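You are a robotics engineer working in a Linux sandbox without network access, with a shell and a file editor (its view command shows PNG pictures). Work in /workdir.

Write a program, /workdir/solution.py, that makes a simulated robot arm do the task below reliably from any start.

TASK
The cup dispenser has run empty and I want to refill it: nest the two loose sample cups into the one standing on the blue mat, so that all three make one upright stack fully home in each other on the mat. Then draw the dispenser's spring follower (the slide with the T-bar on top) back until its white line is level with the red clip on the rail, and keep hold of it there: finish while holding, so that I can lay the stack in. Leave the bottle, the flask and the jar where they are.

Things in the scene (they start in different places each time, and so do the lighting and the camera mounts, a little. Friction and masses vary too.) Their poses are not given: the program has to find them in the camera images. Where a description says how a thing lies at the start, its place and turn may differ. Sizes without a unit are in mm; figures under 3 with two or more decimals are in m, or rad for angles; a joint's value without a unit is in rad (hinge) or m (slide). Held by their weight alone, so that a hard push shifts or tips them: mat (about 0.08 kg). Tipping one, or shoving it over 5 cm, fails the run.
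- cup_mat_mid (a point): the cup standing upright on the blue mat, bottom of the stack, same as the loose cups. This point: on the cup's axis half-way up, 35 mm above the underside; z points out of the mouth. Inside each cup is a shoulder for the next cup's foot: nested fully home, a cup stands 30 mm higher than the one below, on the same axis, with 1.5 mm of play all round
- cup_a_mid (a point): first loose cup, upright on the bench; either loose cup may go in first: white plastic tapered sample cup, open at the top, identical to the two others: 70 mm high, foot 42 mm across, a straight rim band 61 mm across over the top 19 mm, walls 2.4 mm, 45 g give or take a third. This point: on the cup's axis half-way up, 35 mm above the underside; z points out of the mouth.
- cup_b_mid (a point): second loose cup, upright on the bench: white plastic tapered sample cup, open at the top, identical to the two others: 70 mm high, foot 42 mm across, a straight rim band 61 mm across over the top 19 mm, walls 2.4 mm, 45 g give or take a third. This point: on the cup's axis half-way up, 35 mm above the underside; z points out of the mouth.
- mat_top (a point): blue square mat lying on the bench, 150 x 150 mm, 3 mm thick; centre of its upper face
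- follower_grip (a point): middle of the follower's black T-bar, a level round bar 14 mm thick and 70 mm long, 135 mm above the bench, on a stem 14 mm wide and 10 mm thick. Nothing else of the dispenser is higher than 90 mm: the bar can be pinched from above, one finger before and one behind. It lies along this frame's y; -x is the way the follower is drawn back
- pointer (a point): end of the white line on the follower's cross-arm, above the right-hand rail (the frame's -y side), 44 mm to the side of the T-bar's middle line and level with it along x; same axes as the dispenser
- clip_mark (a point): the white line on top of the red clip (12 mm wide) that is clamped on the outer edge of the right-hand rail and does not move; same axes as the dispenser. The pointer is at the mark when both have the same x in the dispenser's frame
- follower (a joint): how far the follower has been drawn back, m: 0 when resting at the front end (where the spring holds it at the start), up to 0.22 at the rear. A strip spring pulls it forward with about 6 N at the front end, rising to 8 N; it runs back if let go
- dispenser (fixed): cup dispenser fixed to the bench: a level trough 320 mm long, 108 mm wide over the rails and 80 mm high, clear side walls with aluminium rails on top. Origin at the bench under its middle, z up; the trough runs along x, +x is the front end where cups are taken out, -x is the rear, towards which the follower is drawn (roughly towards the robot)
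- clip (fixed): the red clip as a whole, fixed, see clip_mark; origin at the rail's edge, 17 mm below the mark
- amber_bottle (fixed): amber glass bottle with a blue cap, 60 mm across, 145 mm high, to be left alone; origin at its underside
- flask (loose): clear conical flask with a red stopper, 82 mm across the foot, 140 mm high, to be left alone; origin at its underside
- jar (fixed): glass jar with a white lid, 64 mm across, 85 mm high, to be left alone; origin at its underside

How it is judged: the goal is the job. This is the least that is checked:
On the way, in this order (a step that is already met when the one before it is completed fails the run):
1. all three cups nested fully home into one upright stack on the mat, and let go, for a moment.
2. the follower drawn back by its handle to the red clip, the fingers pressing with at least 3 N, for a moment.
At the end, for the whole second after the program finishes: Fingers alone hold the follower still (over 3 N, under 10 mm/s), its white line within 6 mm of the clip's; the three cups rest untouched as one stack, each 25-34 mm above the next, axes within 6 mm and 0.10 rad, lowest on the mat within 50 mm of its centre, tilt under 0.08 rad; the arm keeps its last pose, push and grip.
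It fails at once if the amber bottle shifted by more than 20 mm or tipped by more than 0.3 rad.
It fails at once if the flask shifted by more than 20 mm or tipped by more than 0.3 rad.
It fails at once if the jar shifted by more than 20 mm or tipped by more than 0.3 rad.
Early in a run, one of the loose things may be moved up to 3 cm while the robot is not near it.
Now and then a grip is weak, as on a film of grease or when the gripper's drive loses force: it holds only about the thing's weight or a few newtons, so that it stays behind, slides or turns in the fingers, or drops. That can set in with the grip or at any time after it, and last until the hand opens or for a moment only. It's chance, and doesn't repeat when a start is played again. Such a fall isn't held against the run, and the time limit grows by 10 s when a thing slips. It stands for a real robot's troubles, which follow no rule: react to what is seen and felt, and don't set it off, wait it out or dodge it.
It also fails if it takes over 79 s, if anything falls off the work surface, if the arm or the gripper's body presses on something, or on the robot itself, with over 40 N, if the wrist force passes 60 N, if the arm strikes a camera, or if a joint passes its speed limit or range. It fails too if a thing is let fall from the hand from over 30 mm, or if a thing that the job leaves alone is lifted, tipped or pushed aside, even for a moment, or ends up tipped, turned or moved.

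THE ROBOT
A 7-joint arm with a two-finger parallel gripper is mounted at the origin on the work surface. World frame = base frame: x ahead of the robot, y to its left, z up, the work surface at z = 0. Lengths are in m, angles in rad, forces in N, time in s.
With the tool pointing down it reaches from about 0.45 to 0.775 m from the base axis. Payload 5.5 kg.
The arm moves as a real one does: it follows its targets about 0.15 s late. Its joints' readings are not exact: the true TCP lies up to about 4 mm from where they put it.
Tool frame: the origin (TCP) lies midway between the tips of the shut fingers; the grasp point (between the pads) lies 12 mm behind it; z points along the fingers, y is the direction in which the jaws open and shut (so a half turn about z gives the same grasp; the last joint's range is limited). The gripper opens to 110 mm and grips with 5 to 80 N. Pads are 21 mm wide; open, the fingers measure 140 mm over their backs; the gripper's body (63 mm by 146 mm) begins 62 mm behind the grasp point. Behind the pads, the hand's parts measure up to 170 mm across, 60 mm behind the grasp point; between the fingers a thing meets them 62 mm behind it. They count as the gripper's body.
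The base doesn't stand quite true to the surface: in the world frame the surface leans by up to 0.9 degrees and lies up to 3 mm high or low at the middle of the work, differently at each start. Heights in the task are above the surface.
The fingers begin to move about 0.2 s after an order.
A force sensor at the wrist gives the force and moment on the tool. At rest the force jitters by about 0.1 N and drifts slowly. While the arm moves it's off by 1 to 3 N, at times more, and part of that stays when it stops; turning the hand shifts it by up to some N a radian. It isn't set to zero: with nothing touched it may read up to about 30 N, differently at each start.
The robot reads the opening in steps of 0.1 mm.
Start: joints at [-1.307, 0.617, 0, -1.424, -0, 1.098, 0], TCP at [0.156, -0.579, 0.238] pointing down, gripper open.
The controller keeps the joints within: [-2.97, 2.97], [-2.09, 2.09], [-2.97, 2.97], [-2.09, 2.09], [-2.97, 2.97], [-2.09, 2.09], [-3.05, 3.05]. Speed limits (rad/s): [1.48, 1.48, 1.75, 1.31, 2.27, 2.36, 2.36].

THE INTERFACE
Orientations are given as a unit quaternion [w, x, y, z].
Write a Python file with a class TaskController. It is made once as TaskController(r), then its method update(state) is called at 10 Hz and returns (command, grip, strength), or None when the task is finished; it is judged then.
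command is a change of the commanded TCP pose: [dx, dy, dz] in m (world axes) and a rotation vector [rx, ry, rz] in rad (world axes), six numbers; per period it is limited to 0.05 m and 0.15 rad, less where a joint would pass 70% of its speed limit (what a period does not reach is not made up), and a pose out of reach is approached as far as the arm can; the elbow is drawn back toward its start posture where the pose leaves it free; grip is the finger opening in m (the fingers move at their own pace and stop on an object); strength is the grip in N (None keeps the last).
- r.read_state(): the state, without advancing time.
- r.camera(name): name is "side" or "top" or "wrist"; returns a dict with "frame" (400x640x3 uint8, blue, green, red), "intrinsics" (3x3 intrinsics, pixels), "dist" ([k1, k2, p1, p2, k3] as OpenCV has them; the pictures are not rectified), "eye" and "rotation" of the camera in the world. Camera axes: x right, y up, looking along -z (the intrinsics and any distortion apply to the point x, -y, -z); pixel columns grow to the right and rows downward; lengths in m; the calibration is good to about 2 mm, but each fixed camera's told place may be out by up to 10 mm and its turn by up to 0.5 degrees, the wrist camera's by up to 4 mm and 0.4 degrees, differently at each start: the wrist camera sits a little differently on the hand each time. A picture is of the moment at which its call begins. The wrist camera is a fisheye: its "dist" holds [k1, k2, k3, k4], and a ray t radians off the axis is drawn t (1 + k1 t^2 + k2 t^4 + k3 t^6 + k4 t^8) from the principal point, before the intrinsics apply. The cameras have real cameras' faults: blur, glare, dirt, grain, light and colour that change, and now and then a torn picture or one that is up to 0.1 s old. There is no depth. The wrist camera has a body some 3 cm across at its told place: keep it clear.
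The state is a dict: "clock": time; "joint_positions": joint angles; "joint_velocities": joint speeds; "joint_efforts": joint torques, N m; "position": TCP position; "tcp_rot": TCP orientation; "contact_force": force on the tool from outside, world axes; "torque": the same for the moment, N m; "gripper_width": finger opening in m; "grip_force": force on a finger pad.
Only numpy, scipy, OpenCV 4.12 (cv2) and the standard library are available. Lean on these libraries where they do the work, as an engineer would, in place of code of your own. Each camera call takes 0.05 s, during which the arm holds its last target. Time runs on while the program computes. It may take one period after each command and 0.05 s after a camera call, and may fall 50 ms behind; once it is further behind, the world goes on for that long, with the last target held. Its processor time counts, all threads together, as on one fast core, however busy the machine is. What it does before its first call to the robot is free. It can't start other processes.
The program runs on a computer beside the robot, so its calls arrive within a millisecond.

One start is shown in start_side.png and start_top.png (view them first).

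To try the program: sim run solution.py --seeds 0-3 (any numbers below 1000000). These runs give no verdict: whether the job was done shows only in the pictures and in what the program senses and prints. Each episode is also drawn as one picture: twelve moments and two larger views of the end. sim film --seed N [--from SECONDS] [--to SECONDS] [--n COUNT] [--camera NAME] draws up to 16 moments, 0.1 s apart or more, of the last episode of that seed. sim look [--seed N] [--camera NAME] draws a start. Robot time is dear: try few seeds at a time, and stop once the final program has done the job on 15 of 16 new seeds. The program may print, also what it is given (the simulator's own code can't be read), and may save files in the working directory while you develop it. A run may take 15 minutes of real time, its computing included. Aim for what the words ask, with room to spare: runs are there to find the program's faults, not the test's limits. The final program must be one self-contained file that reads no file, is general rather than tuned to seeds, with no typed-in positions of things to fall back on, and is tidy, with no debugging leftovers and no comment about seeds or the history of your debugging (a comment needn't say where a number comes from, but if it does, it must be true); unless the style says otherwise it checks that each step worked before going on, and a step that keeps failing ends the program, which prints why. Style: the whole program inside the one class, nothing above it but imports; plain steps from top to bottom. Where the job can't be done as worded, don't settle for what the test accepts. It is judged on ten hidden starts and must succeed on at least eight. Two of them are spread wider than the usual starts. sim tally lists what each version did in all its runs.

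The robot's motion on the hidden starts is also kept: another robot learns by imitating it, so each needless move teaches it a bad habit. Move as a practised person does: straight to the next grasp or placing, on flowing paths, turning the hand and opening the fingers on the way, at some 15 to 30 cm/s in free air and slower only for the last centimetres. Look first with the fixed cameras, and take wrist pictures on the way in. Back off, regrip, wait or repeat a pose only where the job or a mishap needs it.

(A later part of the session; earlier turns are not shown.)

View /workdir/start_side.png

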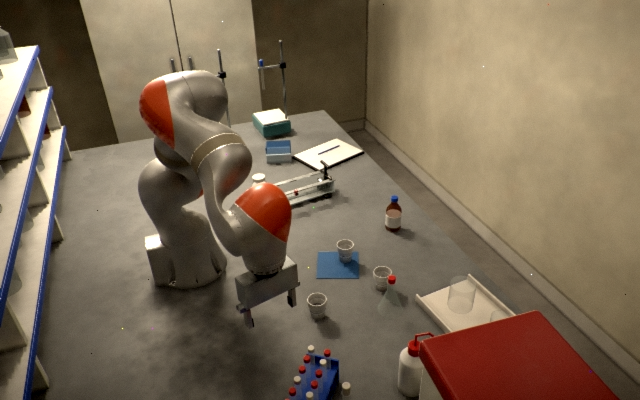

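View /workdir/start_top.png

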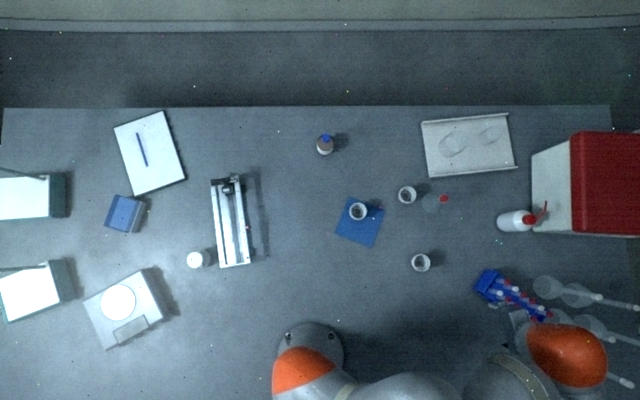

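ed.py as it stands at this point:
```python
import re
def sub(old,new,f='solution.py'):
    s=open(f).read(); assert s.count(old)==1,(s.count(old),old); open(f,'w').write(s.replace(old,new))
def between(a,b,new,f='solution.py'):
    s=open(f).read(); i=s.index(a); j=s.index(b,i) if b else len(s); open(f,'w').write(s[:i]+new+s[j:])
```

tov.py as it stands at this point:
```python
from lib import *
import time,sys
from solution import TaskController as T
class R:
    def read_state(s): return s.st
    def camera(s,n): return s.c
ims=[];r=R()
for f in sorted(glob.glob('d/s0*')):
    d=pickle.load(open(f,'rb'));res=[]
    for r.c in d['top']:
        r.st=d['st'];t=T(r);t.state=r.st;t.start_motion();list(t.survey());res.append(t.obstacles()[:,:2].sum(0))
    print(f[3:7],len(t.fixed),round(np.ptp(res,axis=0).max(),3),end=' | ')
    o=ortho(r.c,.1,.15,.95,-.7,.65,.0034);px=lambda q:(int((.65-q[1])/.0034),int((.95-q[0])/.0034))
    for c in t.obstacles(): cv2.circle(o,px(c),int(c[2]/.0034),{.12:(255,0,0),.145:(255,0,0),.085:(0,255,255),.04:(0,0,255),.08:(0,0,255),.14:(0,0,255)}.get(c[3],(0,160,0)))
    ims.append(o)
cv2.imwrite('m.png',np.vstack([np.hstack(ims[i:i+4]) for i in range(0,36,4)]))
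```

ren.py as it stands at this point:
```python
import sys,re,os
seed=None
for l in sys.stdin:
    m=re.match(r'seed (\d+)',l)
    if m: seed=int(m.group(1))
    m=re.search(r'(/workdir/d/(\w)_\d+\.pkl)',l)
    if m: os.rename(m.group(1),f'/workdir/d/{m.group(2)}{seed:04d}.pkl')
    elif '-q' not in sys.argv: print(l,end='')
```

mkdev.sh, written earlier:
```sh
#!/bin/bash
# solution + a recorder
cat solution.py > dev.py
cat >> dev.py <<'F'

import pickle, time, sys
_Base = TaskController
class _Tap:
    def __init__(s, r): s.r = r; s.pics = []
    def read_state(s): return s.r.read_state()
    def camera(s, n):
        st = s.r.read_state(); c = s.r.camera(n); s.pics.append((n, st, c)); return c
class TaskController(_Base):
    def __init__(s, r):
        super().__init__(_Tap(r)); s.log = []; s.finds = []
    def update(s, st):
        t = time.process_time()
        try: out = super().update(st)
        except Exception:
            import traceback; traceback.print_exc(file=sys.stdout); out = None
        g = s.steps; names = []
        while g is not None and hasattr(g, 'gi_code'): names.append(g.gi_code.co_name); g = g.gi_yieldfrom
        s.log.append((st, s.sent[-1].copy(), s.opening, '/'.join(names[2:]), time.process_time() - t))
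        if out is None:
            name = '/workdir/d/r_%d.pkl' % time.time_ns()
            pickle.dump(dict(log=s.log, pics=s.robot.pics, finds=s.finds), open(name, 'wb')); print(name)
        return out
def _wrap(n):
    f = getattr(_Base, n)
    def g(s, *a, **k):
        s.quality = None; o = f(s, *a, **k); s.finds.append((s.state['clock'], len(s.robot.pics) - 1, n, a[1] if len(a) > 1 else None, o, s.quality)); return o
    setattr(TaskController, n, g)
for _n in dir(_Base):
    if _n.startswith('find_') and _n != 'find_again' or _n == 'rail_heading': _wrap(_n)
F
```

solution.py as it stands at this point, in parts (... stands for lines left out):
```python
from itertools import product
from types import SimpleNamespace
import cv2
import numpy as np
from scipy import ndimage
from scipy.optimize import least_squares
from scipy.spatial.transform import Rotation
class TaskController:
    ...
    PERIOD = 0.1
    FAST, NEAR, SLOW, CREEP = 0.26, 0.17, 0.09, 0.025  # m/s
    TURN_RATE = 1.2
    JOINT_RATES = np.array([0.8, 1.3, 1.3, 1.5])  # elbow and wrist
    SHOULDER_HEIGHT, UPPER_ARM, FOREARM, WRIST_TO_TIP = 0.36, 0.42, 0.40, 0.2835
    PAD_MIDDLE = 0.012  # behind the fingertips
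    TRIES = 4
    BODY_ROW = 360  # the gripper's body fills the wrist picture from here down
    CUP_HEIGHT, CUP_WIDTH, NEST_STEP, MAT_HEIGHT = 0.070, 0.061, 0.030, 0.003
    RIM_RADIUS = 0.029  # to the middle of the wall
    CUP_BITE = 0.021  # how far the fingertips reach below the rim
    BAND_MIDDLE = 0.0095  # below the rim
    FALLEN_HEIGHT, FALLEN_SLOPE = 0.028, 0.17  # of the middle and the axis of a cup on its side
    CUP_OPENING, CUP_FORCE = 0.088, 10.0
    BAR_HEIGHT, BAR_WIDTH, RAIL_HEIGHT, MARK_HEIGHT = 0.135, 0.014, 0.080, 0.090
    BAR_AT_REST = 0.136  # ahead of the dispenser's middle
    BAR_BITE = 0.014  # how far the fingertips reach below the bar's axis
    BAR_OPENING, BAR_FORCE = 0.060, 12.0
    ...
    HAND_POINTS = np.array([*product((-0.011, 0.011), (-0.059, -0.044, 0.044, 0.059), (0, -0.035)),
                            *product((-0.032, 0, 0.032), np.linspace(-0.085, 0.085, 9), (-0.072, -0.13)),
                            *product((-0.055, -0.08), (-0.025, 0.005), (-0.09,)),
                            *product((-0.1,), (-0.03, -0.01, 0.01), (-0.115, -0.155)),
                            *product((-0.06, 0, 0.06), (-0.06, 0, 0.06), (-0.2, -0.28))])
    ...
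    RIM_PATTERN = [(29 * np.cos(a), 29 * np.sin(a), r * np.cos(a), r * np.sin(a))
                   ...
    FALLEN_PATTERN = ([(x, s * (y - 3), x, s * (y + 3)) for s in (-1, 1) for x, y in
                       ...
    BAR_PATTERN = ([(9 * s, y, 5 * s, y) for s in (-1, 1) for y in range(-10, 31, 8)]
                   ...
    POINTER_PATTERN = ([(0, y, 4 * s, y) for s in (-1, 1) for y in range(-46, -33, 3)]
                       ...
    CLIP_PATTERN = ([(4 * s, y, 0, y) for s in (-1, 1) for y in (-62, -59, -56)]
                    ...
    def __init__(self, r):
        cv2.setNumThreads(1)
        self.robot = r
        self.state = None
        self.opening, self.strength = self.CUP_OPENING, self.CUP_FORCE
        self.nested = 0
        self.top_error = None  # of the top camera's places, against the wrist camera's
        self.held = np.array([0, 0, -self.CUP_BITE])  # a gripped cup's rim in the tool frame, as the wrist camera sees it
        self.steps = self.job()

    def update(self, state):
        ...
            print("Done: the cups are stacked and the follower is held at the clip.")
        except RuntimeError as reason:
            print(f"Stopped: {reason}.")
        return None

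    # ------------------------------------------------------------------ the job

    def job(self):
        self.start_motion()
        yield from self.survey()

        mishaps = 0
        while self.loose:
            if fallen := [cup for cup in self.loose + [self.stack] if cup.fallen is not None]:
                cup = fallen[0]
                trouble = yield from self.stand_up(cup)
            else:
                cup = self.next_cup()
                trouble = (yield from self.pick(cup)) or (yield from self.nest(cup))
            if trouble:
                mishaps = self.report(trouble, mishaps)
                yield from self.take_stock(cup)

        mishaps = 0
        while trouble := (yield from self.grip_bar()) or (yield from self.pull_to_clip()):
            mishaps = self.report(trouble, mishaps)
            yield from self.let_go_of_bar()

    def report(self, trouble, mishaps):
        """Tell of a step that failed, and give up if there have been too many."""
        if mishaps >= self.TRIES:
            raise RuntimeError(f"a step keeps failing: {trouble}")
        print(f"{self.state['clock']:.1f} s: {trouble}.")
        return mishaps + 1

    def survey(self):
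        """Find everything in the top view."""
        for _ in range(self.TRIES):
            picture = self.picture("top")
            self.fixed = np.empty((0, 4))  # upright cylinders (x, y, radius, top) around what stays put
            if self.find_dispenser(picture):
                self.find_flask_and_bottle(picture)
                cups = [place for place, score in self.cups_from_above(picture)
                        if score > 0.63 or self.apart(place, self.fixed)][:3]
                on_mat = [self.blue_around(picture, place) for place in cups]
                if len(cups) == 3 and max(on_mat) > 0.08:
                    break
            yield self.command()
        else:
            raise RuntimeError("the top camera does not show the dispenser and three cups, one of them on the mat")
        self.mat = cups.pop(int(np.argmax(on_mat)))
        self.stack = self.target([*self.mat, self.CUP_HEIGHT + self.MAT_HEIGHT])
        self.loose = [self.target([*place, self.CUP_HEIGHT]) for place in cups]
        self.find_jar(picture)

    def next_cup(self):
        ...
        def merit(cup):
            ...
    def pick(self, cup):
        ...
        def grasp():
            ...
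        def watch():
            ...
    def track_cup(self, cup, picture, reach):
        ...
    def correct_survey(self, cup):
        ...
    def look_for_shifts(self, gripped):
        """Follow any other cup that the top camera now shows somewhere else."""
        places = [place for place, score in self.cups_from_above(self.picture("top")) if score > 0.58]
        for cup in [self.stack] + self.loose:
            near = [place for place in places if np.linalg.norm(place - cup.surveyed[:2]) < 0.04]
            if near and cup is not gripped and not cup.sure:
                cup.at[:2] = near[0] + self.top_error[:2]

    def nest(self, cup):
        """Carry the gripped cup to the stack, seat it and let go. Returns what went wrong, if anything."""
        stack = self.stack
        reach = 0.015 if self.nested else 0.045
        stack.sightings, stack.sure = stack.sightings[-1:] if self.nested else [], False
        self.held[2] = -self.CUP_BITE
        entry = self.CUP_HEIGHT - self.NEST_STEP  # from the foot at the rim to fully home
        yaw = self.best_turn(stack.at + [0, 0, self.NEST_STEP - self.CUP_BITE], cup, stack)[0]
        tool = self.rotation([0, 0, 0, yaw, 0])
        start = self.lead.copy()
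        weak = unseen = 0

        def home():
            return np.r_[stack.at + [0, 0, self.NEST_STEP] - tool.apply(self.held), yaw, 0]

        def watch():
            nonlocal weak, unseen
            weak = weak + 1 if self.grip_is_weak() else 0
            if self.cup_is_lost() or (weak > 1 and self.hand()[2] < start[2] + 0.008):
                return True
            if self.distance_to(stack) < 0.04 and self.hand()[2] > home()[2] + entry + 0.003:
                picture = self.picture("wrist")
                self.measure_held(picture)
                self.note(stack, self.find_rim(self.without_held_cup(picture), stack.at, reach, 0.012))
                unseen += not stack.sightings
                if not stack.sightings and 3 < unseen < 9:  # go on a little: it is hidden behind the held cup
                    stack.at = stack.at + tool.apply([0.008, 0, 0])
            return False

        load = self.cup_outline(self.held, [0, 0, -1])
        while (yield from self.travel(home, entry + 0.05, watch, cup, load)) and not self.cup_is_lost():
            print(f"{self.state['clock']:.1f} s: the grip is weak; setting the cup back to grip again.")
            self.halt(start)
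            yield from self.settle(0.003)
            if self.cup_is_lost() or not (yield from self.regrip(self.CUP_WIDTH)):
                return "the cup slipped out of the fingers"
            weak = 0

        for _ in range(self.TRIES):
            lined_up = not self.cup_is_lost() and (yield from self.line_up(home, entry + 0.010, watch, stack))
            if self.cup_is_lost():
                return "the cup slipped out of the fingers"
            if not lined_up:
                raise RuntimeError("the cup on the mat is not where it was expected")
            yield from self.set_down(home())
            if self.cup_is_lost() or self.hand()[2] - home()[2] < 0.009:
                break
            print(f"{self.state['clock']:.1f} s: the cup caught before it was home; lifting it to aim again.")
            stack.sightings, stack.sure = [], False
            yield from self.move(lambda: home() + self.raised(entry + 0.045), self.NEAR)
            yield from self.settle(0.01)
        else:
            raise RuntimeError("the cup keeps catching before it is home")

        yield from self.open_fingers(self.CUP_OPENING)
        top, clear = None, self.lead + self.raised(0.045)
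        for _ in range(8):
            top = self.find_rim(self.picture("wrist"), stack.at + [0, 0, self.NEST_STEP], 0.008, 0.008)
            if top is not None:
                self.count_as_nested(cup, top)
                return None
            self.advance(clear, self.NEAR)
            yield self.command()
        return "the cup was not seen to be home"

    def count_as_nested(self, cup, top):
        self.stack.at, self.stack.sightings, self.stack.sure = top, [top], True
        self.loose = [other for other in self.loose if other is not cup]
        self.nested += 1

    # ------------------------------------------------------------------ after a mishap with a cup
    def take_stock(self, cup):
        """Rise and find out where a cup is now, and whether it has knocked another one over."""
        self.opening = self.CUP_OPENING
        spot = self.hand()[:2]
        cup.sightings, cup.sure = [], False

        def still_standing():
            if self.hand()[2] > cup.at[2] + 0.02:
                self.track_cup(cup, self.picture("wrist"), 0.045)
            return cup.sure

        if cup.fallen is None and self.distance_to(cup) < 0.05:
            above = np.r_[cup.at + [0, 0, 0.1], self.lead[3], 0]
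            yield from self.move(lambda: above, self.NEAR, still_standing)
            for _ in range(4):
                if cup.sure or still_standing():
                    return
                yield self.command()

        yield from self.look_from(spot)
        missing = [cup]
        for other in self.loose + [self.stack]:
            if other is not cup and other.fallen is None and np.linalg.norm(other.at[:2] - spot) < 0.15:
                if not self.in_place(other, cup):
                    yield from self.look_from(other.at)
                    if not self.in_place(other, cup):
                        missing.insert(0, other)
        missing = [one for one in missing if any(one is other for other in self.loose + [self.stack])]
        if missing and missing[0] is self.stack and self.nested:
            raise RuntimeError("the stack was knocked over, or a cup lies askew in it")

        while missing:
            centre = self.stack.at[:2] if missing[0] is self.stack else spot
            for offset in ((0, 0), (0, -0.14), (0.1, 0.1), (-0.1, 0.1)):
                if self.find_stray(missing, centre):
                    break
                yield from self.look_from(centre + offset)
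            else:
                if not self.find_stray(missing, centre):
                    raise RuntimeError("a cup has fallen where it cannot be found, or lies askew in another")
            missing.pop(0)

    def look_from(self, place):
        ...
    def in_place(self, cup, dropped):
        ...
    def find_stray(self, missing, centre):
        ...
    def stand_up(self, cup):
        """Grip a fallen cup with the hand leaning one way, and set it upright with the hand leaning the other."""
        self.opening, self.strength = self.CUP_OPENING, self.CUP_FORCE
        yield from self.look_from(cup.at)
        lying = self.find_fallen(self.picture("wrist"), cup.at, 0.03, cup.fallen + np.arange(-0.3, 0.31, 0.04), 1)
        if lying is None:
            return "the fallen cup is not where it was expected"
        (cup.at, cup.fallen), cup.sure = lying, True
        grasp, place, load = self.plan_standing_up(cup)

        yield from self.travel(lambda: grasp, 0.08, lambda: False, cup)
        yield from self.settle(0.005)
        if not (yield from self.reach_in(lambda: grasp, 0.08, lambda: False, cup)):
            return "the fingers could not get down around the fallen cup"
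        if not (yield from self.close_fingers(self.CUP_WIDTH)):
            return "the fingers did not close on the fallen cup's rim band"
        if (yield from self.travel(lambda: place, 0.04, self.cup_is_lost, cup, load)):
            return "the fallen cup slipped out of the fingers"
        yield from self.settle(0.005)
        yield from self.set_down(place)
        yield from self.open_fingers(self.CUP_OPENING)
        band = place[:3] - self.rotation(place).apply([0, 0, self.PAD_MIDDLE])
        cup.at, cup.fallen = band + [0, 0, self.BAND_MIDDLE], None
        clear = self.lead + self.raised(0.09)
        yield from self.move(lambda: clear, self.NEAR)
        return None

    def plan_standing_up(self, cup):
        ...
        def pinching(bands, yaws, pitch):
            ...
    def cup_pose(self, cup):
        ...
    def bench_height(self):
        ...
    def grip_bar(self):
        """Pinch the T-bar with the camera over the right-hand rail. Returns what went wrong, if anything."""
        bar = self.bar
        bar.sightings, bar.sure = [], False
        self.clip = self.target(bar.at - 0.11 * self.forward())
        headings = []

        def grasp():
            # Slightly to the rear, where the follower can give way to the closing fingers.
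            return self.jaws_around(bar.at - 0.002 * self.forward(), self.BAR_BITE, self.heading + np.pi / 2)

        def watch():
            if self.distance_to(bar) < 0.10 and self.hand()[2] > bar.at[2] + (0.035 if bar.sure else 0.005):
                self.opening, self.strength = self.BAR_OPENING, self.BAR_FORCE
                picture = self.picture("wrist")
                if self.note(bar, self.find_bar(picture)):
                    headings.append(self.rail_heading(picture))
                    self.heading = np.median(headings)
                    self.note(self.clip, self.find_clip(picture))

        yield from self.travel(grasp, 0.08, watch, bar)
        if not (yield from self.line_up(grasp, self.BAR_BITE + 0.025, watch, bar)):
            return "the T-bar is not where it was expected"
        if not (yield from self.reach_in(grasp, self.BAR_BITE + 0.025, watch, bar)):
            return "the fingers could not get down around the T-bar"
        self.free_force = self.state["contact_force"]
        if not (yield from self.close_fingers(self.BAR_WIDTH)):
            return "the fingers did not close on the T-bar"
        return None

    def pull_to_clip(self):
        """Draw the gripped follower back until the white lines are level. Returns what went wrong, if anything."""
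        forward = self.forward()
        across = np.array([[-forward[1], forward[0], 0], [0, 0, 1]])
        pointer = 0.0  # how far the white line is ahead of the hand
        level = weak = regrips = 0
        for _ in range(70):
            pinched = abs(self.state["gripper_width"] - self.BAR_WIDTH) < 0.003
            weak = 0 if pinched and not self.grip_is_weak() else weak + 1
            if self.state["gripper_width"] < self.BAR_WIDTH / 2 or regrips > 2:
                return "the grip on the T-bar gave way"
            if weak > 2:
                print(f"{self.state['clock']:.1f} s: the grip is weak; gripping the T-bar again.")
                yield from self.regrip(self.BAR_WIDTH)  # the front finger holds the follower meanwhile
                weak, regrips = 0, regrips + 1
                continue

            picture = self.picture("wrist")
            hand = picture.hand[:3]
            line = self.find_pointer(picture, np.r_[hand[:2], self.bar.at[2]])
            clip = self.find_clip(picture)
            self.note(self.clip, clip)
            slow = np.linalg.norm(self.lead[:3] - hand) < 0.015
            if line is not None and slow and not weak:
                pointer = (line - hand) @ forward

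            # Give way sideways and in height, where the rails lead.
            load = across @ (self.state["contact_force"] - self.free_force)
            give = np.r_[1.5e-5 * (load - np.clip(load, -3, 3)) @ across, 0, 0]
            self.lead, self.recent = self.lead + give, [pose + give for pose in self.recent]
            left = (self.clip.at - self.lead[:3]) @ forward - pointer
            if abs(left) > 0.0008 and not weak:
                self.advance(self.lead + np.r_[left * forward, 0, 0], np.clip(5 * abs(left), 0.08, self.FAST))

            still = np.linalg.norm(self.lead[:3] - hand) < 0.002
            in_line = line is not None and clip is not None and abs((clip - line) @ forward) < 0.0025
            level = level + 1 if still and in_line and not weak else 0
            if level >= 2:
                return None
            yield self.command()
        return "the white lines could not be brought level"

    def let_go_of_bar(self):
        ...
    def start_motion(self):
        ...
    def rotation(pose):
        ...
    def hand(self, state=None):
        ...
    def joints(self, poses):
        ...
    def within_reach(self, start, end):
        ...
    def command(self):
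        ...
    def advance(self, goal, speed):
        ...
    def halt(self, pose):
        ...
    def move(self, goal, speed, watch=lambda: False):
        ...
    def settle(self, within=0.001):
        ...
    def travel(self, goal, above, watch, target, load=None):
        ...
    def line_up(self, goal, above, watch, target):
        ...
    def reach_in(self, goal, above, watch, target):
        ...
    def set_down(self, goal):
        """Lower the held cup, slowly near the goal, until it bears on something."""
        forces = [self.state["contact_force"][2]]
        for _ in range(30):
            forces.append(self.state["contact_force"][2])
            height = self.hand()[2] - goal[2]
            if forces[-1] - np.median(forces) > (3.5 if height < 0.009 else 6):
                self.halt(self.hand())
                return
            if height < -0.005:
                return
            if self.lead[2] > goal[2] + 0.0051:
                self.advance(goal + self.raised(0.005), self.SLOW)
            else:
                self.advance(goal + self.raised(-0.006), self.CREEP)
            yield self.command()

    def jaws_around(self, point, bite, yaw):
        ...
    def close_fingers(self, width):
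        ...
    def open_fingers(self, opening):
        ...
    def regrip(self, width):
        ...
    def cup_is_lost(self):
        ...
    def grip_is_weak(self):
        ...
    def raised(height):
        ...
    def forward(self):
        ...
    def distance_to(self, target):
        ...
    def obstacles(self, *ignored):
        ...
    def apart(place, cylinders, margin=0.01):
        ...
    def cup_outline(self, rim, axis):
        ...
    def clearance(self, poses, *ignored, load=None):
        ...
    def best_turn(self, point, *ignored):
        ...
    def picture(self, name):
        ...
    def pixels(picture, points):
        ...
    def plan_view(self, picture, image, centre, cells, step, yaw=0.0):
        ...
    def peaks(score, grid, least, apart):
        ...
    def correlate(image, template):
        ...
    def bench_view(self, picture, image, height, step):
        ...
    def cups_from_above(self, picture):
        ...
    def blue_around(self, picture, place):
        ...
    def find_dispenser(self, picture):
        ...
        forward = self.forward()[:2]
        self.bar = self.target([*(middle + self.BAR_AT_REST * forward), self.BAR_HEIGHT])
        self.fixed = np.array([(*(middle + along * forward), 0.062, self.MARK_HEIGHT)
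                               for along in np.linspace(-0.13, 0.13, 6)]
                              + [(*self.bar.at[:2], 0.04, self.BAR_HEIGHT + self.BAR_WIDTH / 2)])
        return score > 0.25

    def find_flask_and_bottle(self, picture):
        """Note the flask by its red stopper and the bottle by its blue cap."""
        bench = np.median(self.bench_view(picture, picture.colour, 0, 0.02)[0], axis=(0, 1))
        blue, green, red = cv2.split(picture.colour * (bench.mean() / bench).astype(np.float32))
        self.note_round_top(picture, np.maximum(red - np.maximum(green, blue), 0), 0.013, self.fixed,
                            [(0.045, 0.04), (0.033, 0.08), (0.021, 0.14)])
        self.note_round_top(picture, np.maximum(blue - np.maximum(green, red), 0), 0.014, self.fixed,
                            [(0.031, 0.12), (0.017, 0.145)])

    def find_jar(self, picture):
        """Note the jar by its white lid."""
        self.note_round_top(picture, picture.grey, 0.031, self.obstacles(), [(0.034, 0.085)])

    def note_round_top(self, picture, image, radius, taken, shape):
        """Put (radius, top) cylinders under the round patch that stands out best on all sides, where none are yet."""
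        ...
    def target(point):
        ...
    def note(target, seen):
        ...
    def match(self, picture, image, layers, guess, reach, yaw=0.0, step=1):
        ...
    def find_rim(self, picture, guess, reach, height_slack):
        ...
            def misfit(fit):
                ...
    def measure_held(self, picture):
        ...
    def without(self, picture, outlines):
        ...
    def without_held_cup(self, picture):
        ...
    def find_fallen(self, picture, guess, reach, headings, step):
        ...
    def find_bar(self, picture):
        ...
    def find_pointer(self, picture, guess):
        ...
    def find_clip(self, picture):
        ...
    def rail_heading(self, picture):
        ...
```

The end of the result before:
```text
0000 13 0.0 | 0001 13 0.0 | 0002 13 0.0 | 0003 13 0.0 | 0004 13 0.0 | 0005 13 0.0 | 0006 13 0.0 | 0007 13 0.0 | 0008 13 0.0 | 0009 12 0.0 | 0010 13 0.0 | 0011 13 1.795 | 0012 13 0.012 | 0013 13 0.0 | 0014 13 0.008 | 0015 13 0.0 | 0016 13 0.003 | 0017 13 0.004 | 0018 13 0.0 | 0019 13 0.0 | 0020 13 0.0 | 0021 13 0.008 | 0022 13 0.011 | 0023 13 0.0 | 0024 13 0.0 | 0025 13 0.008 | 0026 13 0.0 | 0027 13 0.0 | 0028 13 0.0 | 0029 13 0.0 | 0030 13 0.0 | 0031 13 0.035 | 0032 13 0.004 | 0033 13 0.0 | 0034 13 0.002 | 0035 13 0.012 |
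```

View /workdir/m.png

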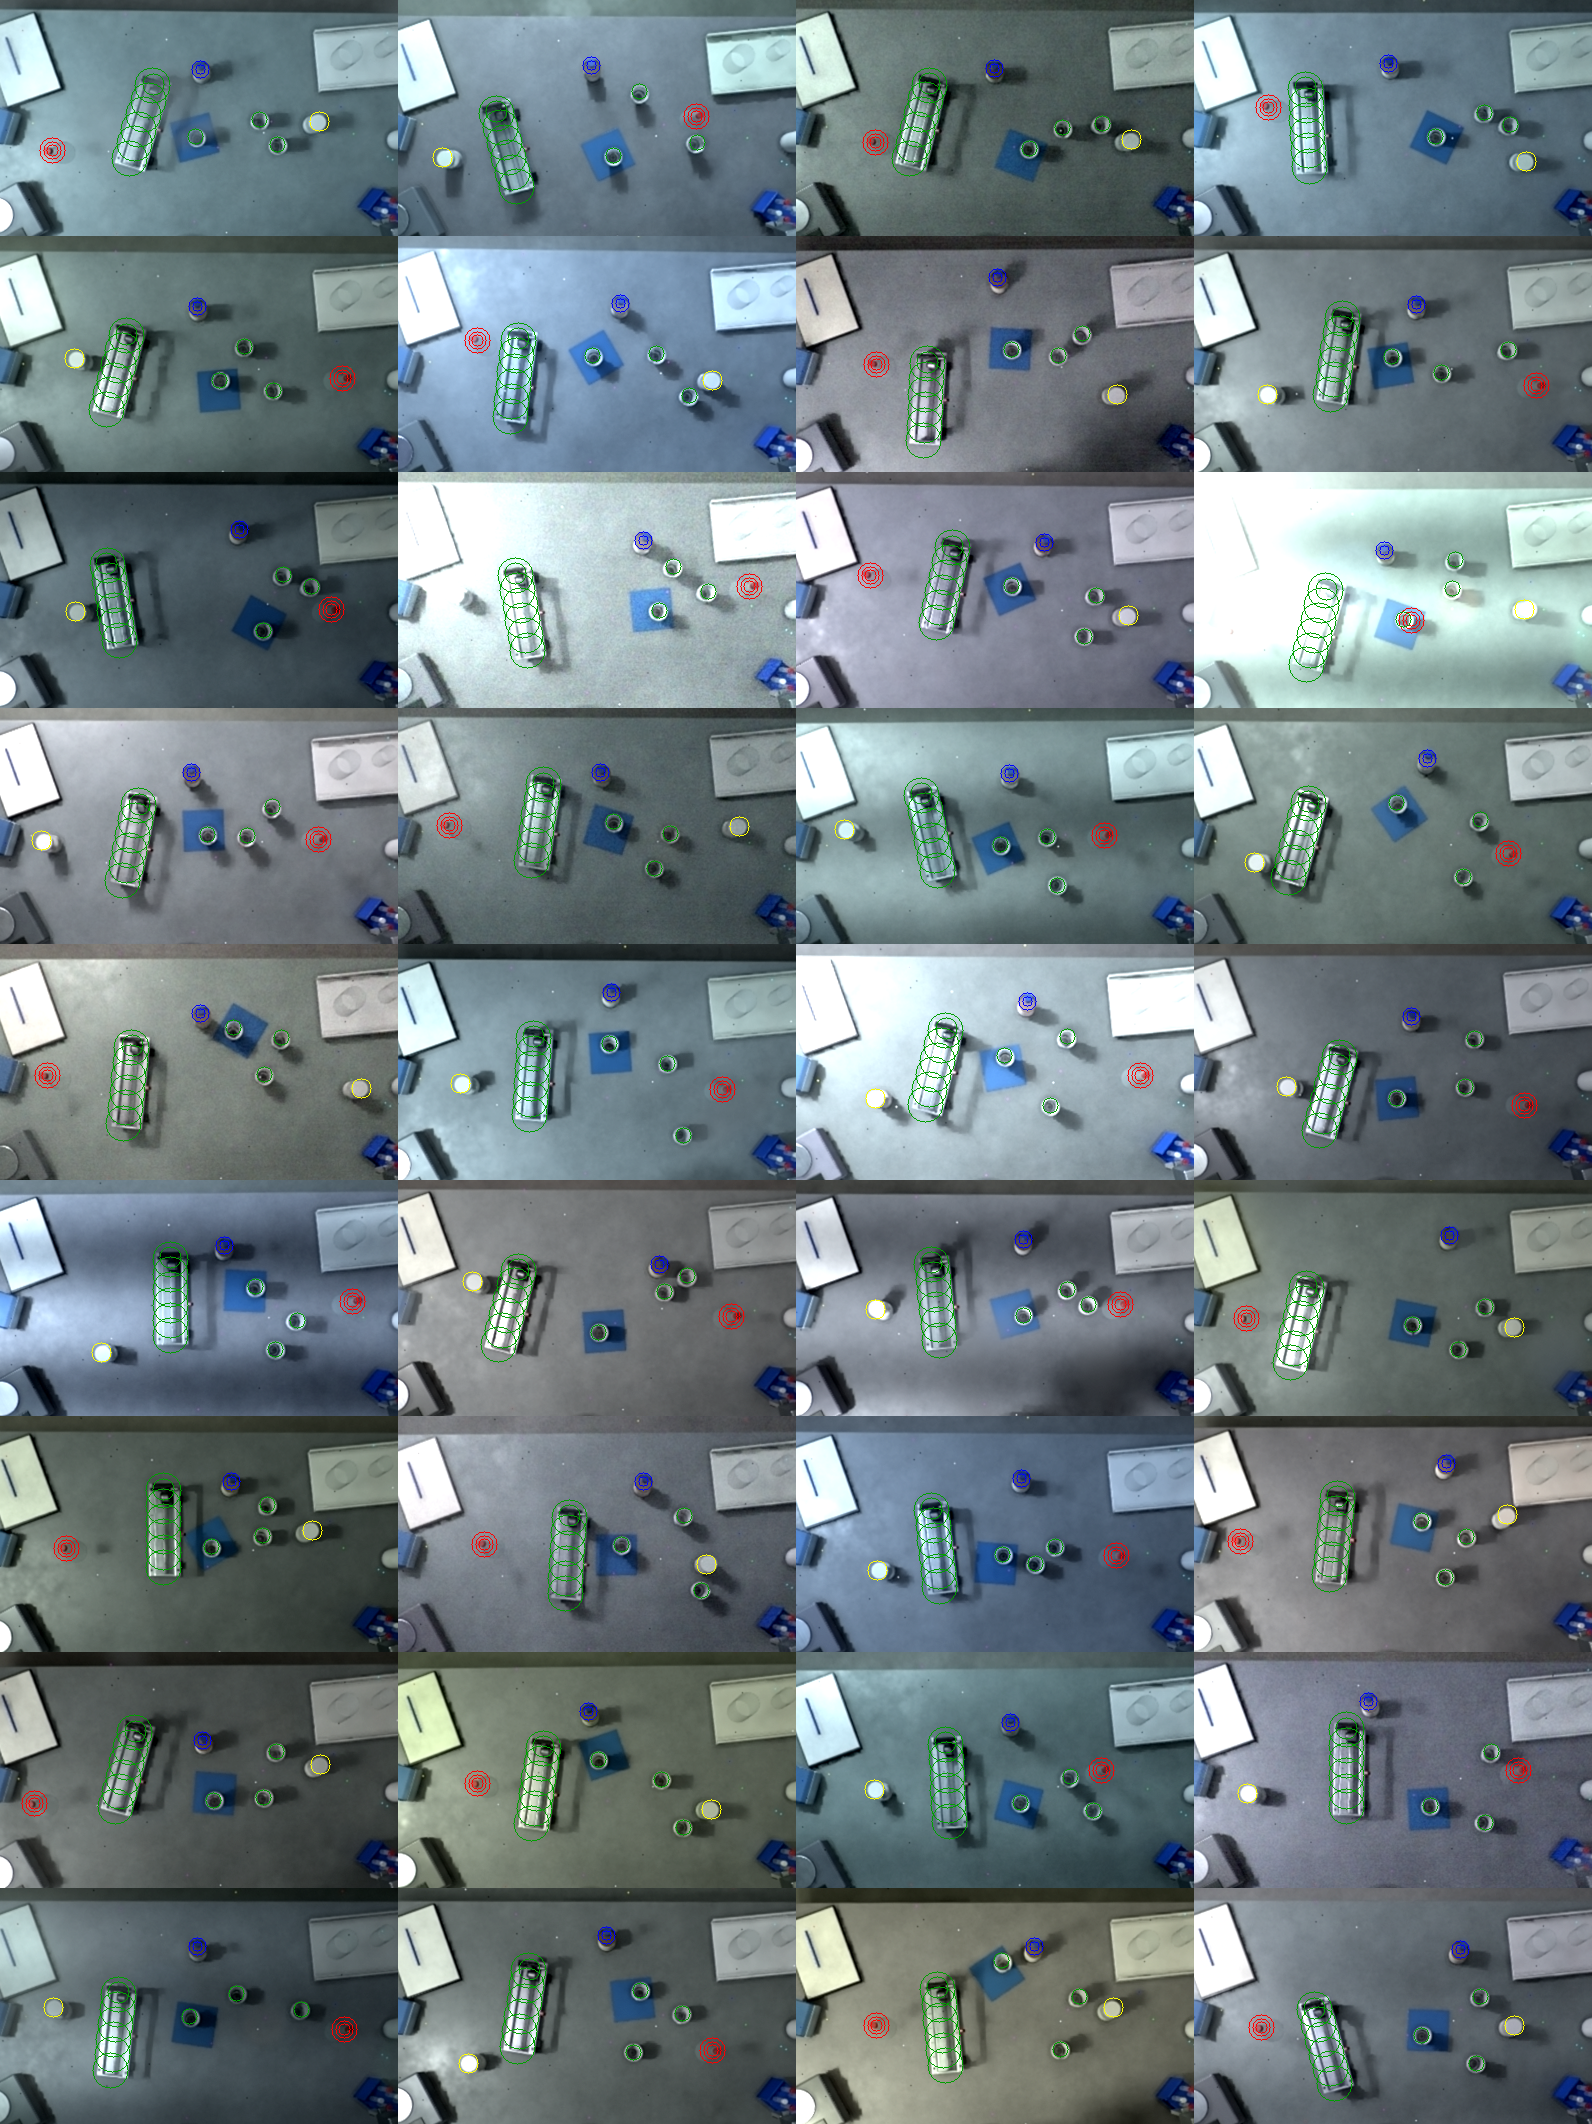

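```bash
cd /workdir; python3 - <<'E'
from ed import *
sub('''                self.find_flask_and_bottle(picture)
                cups = [place for place, score in self.cups_from_above(picture)
                        if score > 0.63 or self.apart(place, self.fixed)][:3]
''','''                rings = self.cups_from_above(picture)
                self.find_flask_and_bottle(picture, [place for place, score in rings[:3] if score > 0.63])
                cups = [place for place, score in rings if score > 0.63 or self.apart(place, self.fixed)][:3]
''')
between("    def find_flask_and_bottle","    def find_jar",'''    def find_flask_and_bottle(self, picture, cups):
        """Note the flask by its red stopper and the bottle by its blue cap."""
        bench = np.median(self.bench_view(picture, picture.colour, 0, 0.02)[0], axis=(0, 1))
        blue, green, red = cv2.split(picture.colour * (bench.mean() / bench).astype(np.float32))
        taken = np.array([*self.fixed, *((*place, self.CUP_WIDTH / 2, self.CUP_HEIGHT) for place in cups)])
        self.note_round_top(picture, np.maximum(red - np.maximum(green, blue), 0), 0.013, taken,
                            [(0.045, 0.04), (0.033, 0.08), (0.021, 0.14)])
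        self.note_round_top(picture, np.maximum(blue - np.maximum(green, red), 0), 0.014, taken,
                            [(0.031, 0.12), (0.017, 0.145)])

''')
between("    def nest(self","    def count_as_nested",'''    def nest(self, cup):
        """Carry the gripped cup to the stack and seat it. Returns what went wrong, if anything."""
        stack = self.stack
        stack.sightings, stack.sure = stack.sightings[-1:] if self.nested else [], False
        reach = 0.015 if self.nested else 0.045
        self.held[2] = -self.CUP_BITE
        entry = self.CUP_HEIGHT - self.NEST_STEP  # from the foot at the rim to fully home
        yaw = self.best_turn(stack.at + [0, 0, self.NEST_STEP - self.CUP_BITE], cup, stack)[0]
        tool = self.rotation([0, 0, 0, yaw, 0])
        start = self.lead.copy()
        weak = unseen = 0

        def home():
            return np.r_[stack.at + [0, 0, self.NEST_STEP] - tool.apply(self.held), yaw, 0]

        def watch():
            nonlocal weak, unseen
            weak = weak + 1 if self.grip_is_weak() else 0
            if self.cup_is_lost() or (weak > 1 and self.hand()[2] < start[2] + 0.008):
                return True
            if self.distance_to(stack) < 0.04 and self.hand()[2] > home()[2] + entry + 0.003:
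                picture = self.picture("wrist")
                self.measure_held(picture)
                self.note(stack, self.find_rim(self.without_held_cup(picture), stack.at, reach, 0.012))
                unseen += not stack.sightings
                if not stack.sightings and 3 < unseen < 9:  # go on a little: it is hidden behind the held cup
                    stack.at = stack.at + tool.apply([0.008, 0, 0])
            return False

        load = self.cup_outline(self.held, [0, 0, -1])
        while (yield from self.travel(home, entry + 0.05, watch, cup, load)) and not self.cup_is_lost():
            self.report("the grip on the cup is weak")
            self.halt(start)
            yield from self.settle(0.003)
            if self.cup_is_lost() or not (yield from self.regrip(self.CUP_WIDTH)):
                return "the cup slipped out of the fingers"
            weak = 0

        while not self.cup_is_lost():
            if (yield from self.line_up(home, entry + 0.010, watch, stack)):
                yield from self.set_down(home())
                if not self.cup_is_lost() and self.hand()[2] - home()[2] < 0.009:
                    return None
            if not self.cup_is_lost():
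                self.report("the cup caught before it was home" if stack.sure else "the cup on the mat is not in view")
                stack.sightings, stack.sure = [], False
                yield from self.move(lambda: home() + self.raised(entry + 0.06), self.NEAR)
                yield from self.settle(0.01)
        return "the cup slipped out of the fingers"

    def let_go_of_cup(self, cup):
        """Open the fingers and see that the cup stays home. Returns what went wrong, if anything."""
        yield from self.open_fingers(self.CUP_OPENING)
        clear = self.lead + self.raised(0.045)
        for _ in range(8):
            top = self.find_rim(self.picture("wrist"), self.stack.at + [0, 0, self.NEST_STEP], 0.008, 0.008)
            if top is not None:
                self.count_as_nested(cup, top)
                return None
            self.advance(clear, self.NEAR)
            yield self.command()
        return "the cup was not seen to be home"

''')
between("    def job(self","    def survey",'''    def job(self):
        self.start_motion()
        yield from self.survey()

        while self.loose:
            if fallen := [cup for cup in self.loose + [self.stack] if cup.fallen is not None]:
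                cup = fallen[0]
                trouble = yield from self.stand_up(cup)
            else:
                cup = self.next_cup()
                trouble = ((yield from self.pick(cup))
                           or (yield from self.nest(cup))
                           or (yield from self.let_go_of_cup(cup)))
            if trouble:
                self.report(trouble)
                yield from self.take_stock(cup)

        while trouble := (yield from self.grip_bar()) or (yield from self.pull_to_clip()):
            self.report(trouble)
            yield from self.let_go_of_bar()

    def report(self, trouble):
        """Tell of a step that failed, and give up if it keeps failing."""
        self.troubles.append(trouble)
        if self.troubles.count(trouble) >= self.TRIES:
            raise RuntimeError(f"{trouble}, {self.TRIES} times over")
        print(f"At {self.state['clock']:.1f} s {trouble}.")

''')
sub("        self.nested = 0\n","        self.nested = 0\n        self.troubles = []\n")
sub("  # a gripped cup's rim in the tool frame, as the wrist camera sees it","  # where the wrist camera sees a gripped cup's rim, tool frame")
sub('''        self.opening = self.CUP_OPENING
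        spot = self.hand()[:2]
''','''        spot = self.hand()[:2]
        if self.cup_is_lost():  # the shut fingers may be inside a cup
            clear = np.r_[spot, self.lead[2] + 0.04, self.lead[3:]]
            yield from self.move(lambda: clear, self.NEAR)
            yield from self.settle(0.025)
        self.opening = self.CUP_OPENING
''')
sub("if forces[-1] - np.median(forces) > (3.5 if height < 0.009 else 6):","if self.cup_is_lost() or forces[-1] - np.median(forces) > (3.5 if height < 0.009 else 6):")
sub('''        yield from self.set_down(place)
''','''        yield from self.set_down(place)
        if self.cup_is_lost():
            return "the fallen cup slipped out of the fingers"
''')
sub("        self.clip = self.target(bar.at - 0.11 * self.forward())\n","        self.clip = self.target(bar.at - 0.2 * self.forward())  # until it is seen, head for the rear\n")
sub('''                print(f"{self.state['clock']:.1f} s: the grip is weak; gripping the T-bar again.")\n''','''                self.report("the grip on the T-bar is weak")\n''')
sub("or regrips > 2:","or (weak > 2 and regrips == 2):")
sub("    TRIES = 4\n","    TRIES = 5\n")
E
python3 tov.py | cut -c150-260; awk 'length>120{print FILENAME":"FNR": "length}' solution.py; wc -l solution.py
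./mkdev.sh
mk(){ cp dev.py $1.py; cat >> $1.py <<E
_T=TaskController
class TaskController(_T):
    n=0
    def update(s,st):
        o=super().update(st);nm=s.log[-1][3]
        if s.n or ($2): s.n+=1
        if o and $3: return $4
        return o
E
}
mk f_hover "nm.startswith('nest/line_up') and s.stack.sure" "0<s.n<3" "o[0],.07,o[2]"
mk f_lift "nm.startswith('nest')" "3<s.n<6" "o[0],.07,o[2]"
mk f_bar "nm.startswith('pull')" "4<s.n<12" "o[0],.1,o[2]"
mk f_carry "nm.startswith('nest') and s.nested" "8<s.n<11" "o[0],.07,o[2]"
mk f_base "nm.startswith('nest')" "7<s.n<10" "o[0],.07,o[2]"
for p in "f_hover 40,41" "f_lift 42" "f_bar 43" "f_carry 44,45,46" "f_base 17,12"; do set -- $p; echo == $1; sim run $1.py --seeds $2 | python3 ren.py | grep -v "drawn\|printed"; done; python3 summ.py 40 41 42 43 44 45 46 17 12
```

View /workdir/m.png

```text
.0 | 0011 13 1.494 | 0012 13 0.012 | 0013 13 0.0 | 0014 13 0.008 | 0015 13 0.0 | 0016 13 0.003 | 0017 13 0.004 
solution.py:422: 122
solution.py:1004: 121
1009 solution.py
== f_hover
seed 40: ran (14.07 s, 0.12 s of it while the program computed)
  peaks (forces smoothed over 0.04 s; joint_speed as a share of its limit): {'wrist_N': 2.67, 'joint_speed': 0.6}
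    At 6.3 s the cup slipped out of the fingers.
    Stopped: a cup has fallen where it cannot be found, or lies askew in another.
seed 41: ran (21.34 s, 0.14 s of it while the program computed)
  peaks (forces smoothed over 0.04 s; joint_speed as a share of its limit): {'wrist_N': 18.71, 'joint_speed': 0.57}
    At 6.2 s the cup slipped out of the fingers.
    Done: the cups are stacked and the follower is held at the clip.
2 run
== f_lift
seed 42: ran (24.14 s, 0.09 s of it while the program computed)
  peaks (forces smoothed over 0.04 s; joint_speed as a share of its limit): {'wrist_N': 18.93, 'joint_speed': 0.46}
    At 4.5 s the cup slipped out of the fingers.
    Done: the cups are stacked and the follower is held at the clip.
1 run
== f_bar
seed 43: ran (21.75 s)
  peaks (forces smoothed over 0.04 s; joint_speed as a share of its limit): {'wrist_N': 18.86, 'joint_speed': 0.59}
    At 17.9 s the grip on the T-bar is weak.
    Done: the cups are stacked and the follower is held at the clip.
1 run
== f_carry
seed 44: ran (35.16 s, 0.36 s of it while the program computed)
  peaks (forces smoothed over 0.04 s; joint_speed as a share of its limit): {'wrist_N': 21.51, 'joint_speed': 0.63}
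    At 11.2 s the cup slipped out of the fingers.
    Done: the cups are stacked and the follower is held at the clip.
seed 45: ran (24.43 s, 0.13 s of it while the program computed)
  peaks (forces smoothed over 0.04 s; joint_speed as a share of its limit): {'wrist_N': 19.78, 'joint_speed': 0.46}
    At 11.0 s the cup slipped out of the fingers.
    Done: the cups are stacked and the follower is held at the clip.
seed 46: ran (37.15 s, 0.3 s of it while the program computed)
  peaks (forces smoothed over 0.04 s; joint_speed as a share of its limit): {'wrist_N': 21.47, 'joint_speed': 0.57}
    At 11.1 s the cup slipped out of the fingers.
    Done: the cups are stacked and the follower is held at the clip.
3 run
== f_base
seed 17: ran (35.06 s, 0.26 s of it while the program computed)
  peaks (forces smoothed over 0.04 s; joint_speed as a share of its limit): {'wrist_N': 20.69, 'joint_speed': 0.69}
    At 4.4 s the cup slipped out of the fingers.
    Done: the cups are stacked and the follower is held at the clip.
seed 12: ran (33.51 s, 0.06 s of it while the program computed)
  peaks (forces smoothed over 0.04 s; joint_speed as a share of its limit): {'wrist_N': 26.58, 'joint_speed': 0.59}
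    At 5.3 s the cup slipped out of the fingers.
    Done: the cups are stacked and the follower is held at the clip.
2 run
40 T 12.6 path 1.46 hover 0.0 yaw [105. 105.] pullF [] [] [(5.9, 0.0, 67), (6.1, 0.0, 70), (6.2, 0.0, 61), (6.3, 0.0, 25), (6.4, 0.0, 3), (6.5, 0.0, 0), (6.6, 0.0, 0), (6.7, 0.0, 0)]
41 T 19.8 path 2.38 hover 0.0 yaw [102. 105.] pullF 15.0 [] [(5.9, 0.0, 67), (6.0, 0.0, 70), (6.1, 0.0, 70), (6.2, 0.0, 44), (6.3, 0.0, 9), (6.4, 0.0, 1), (6.5, 0.0, 0), (6.6, 0.0, 0)]
42 T 22.6 path 2.40 hover 0.0 yaw [ 97. 105.] pullF 17.0 [] [(4.3, 0.0, 69), (4.4, 0.0, 70), (4.5, 0.0, 44), (4.6, 0.0, 9), (4.7, 0.0, 1), (4.8, 0.0, 0), (4.9, 0.0, 0), (5.0, 0.0, 0)]
43 T 20.2 path 2.13 hover 0.0 yaw [102. 105.] pullF 13.0 [] [(16.6, 12.0, 14), (16.8, 12.0, 14), (16.9, 12.0, 14), (17.1, 12.0, 14), (17.2, 12.0, 14), (17.4, 12.0, 14), (17.6, 4.0, 23), (17.7, 3.8, 80)]
44 T 33.7 path 3.14 hover 0.3 yaw [ 80. 134.] pullF 21.0 [] [(10.9, 0.0, 69), (11.1, 0.0, 70), (11.2, 0.0, 44), (11.2, 0.0, 9), (11.3, 0.0, 1), (11.4, 0.0, 0), (11.6, 0.0, 0), (11.7, 0.0, 0)]
45 T 22.9 path 2.38 hover 0.0 yaw [101. 105.] pullF 12.0 [] [(10.8, 0.0, 69), (10.9, 0.0, 70), (11.0, 0.0, 44), (11.1, 0.0, 9), (11.2, 0.0, 1), (11.3, 0.0, 0), (11.4, 0.0, 0), (11.5, 0.0, 0)]
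46 T 35.6 path 3.16 hover 0.3 yaw [ 95. 283.] pullF 22.0 [] [(10.9, 0.0, 69), (11.0, 0.0, 70), (11.1, 0.0, 44), (11.2, 0.0, 9), (11.3, 0.0, 1), (11.4, 0.0, 0), (11.5, 0.0, 0), (11.6, 0.0, 0)]
17 T 33.6 path 3.08 hover 0.3 yaw [ 86. 220.] pullF 20.0 [(np.float64(17.8), 'nest/travel/move', 10), (np.float64(24.5), 'nest/travel/move', 9)] [(4.2, 0.0, 69), (4.3, 0.0, 70), (4.4, 0.0, 44), (4.5, 0.0, 9), (4.6, 0.0, 1), (4.7, 0.0, 0), (4.8, 0.0, 0), (4.9, 0.0, 0)]
12 T 32.0 path 3.18 hover 0.3 yaw [ 57. 105.] pullF 28.0 [] [(5.1, 0.0, 68), (5.2, 0.0, 70), (5.3, 0.0, 44), (5.4, 0.0, 9), (5.5, 0.0, 1), (5.6, 0.0, 0), (5.7, 0.0, 0), (5.8, 0.0, 0)]
```

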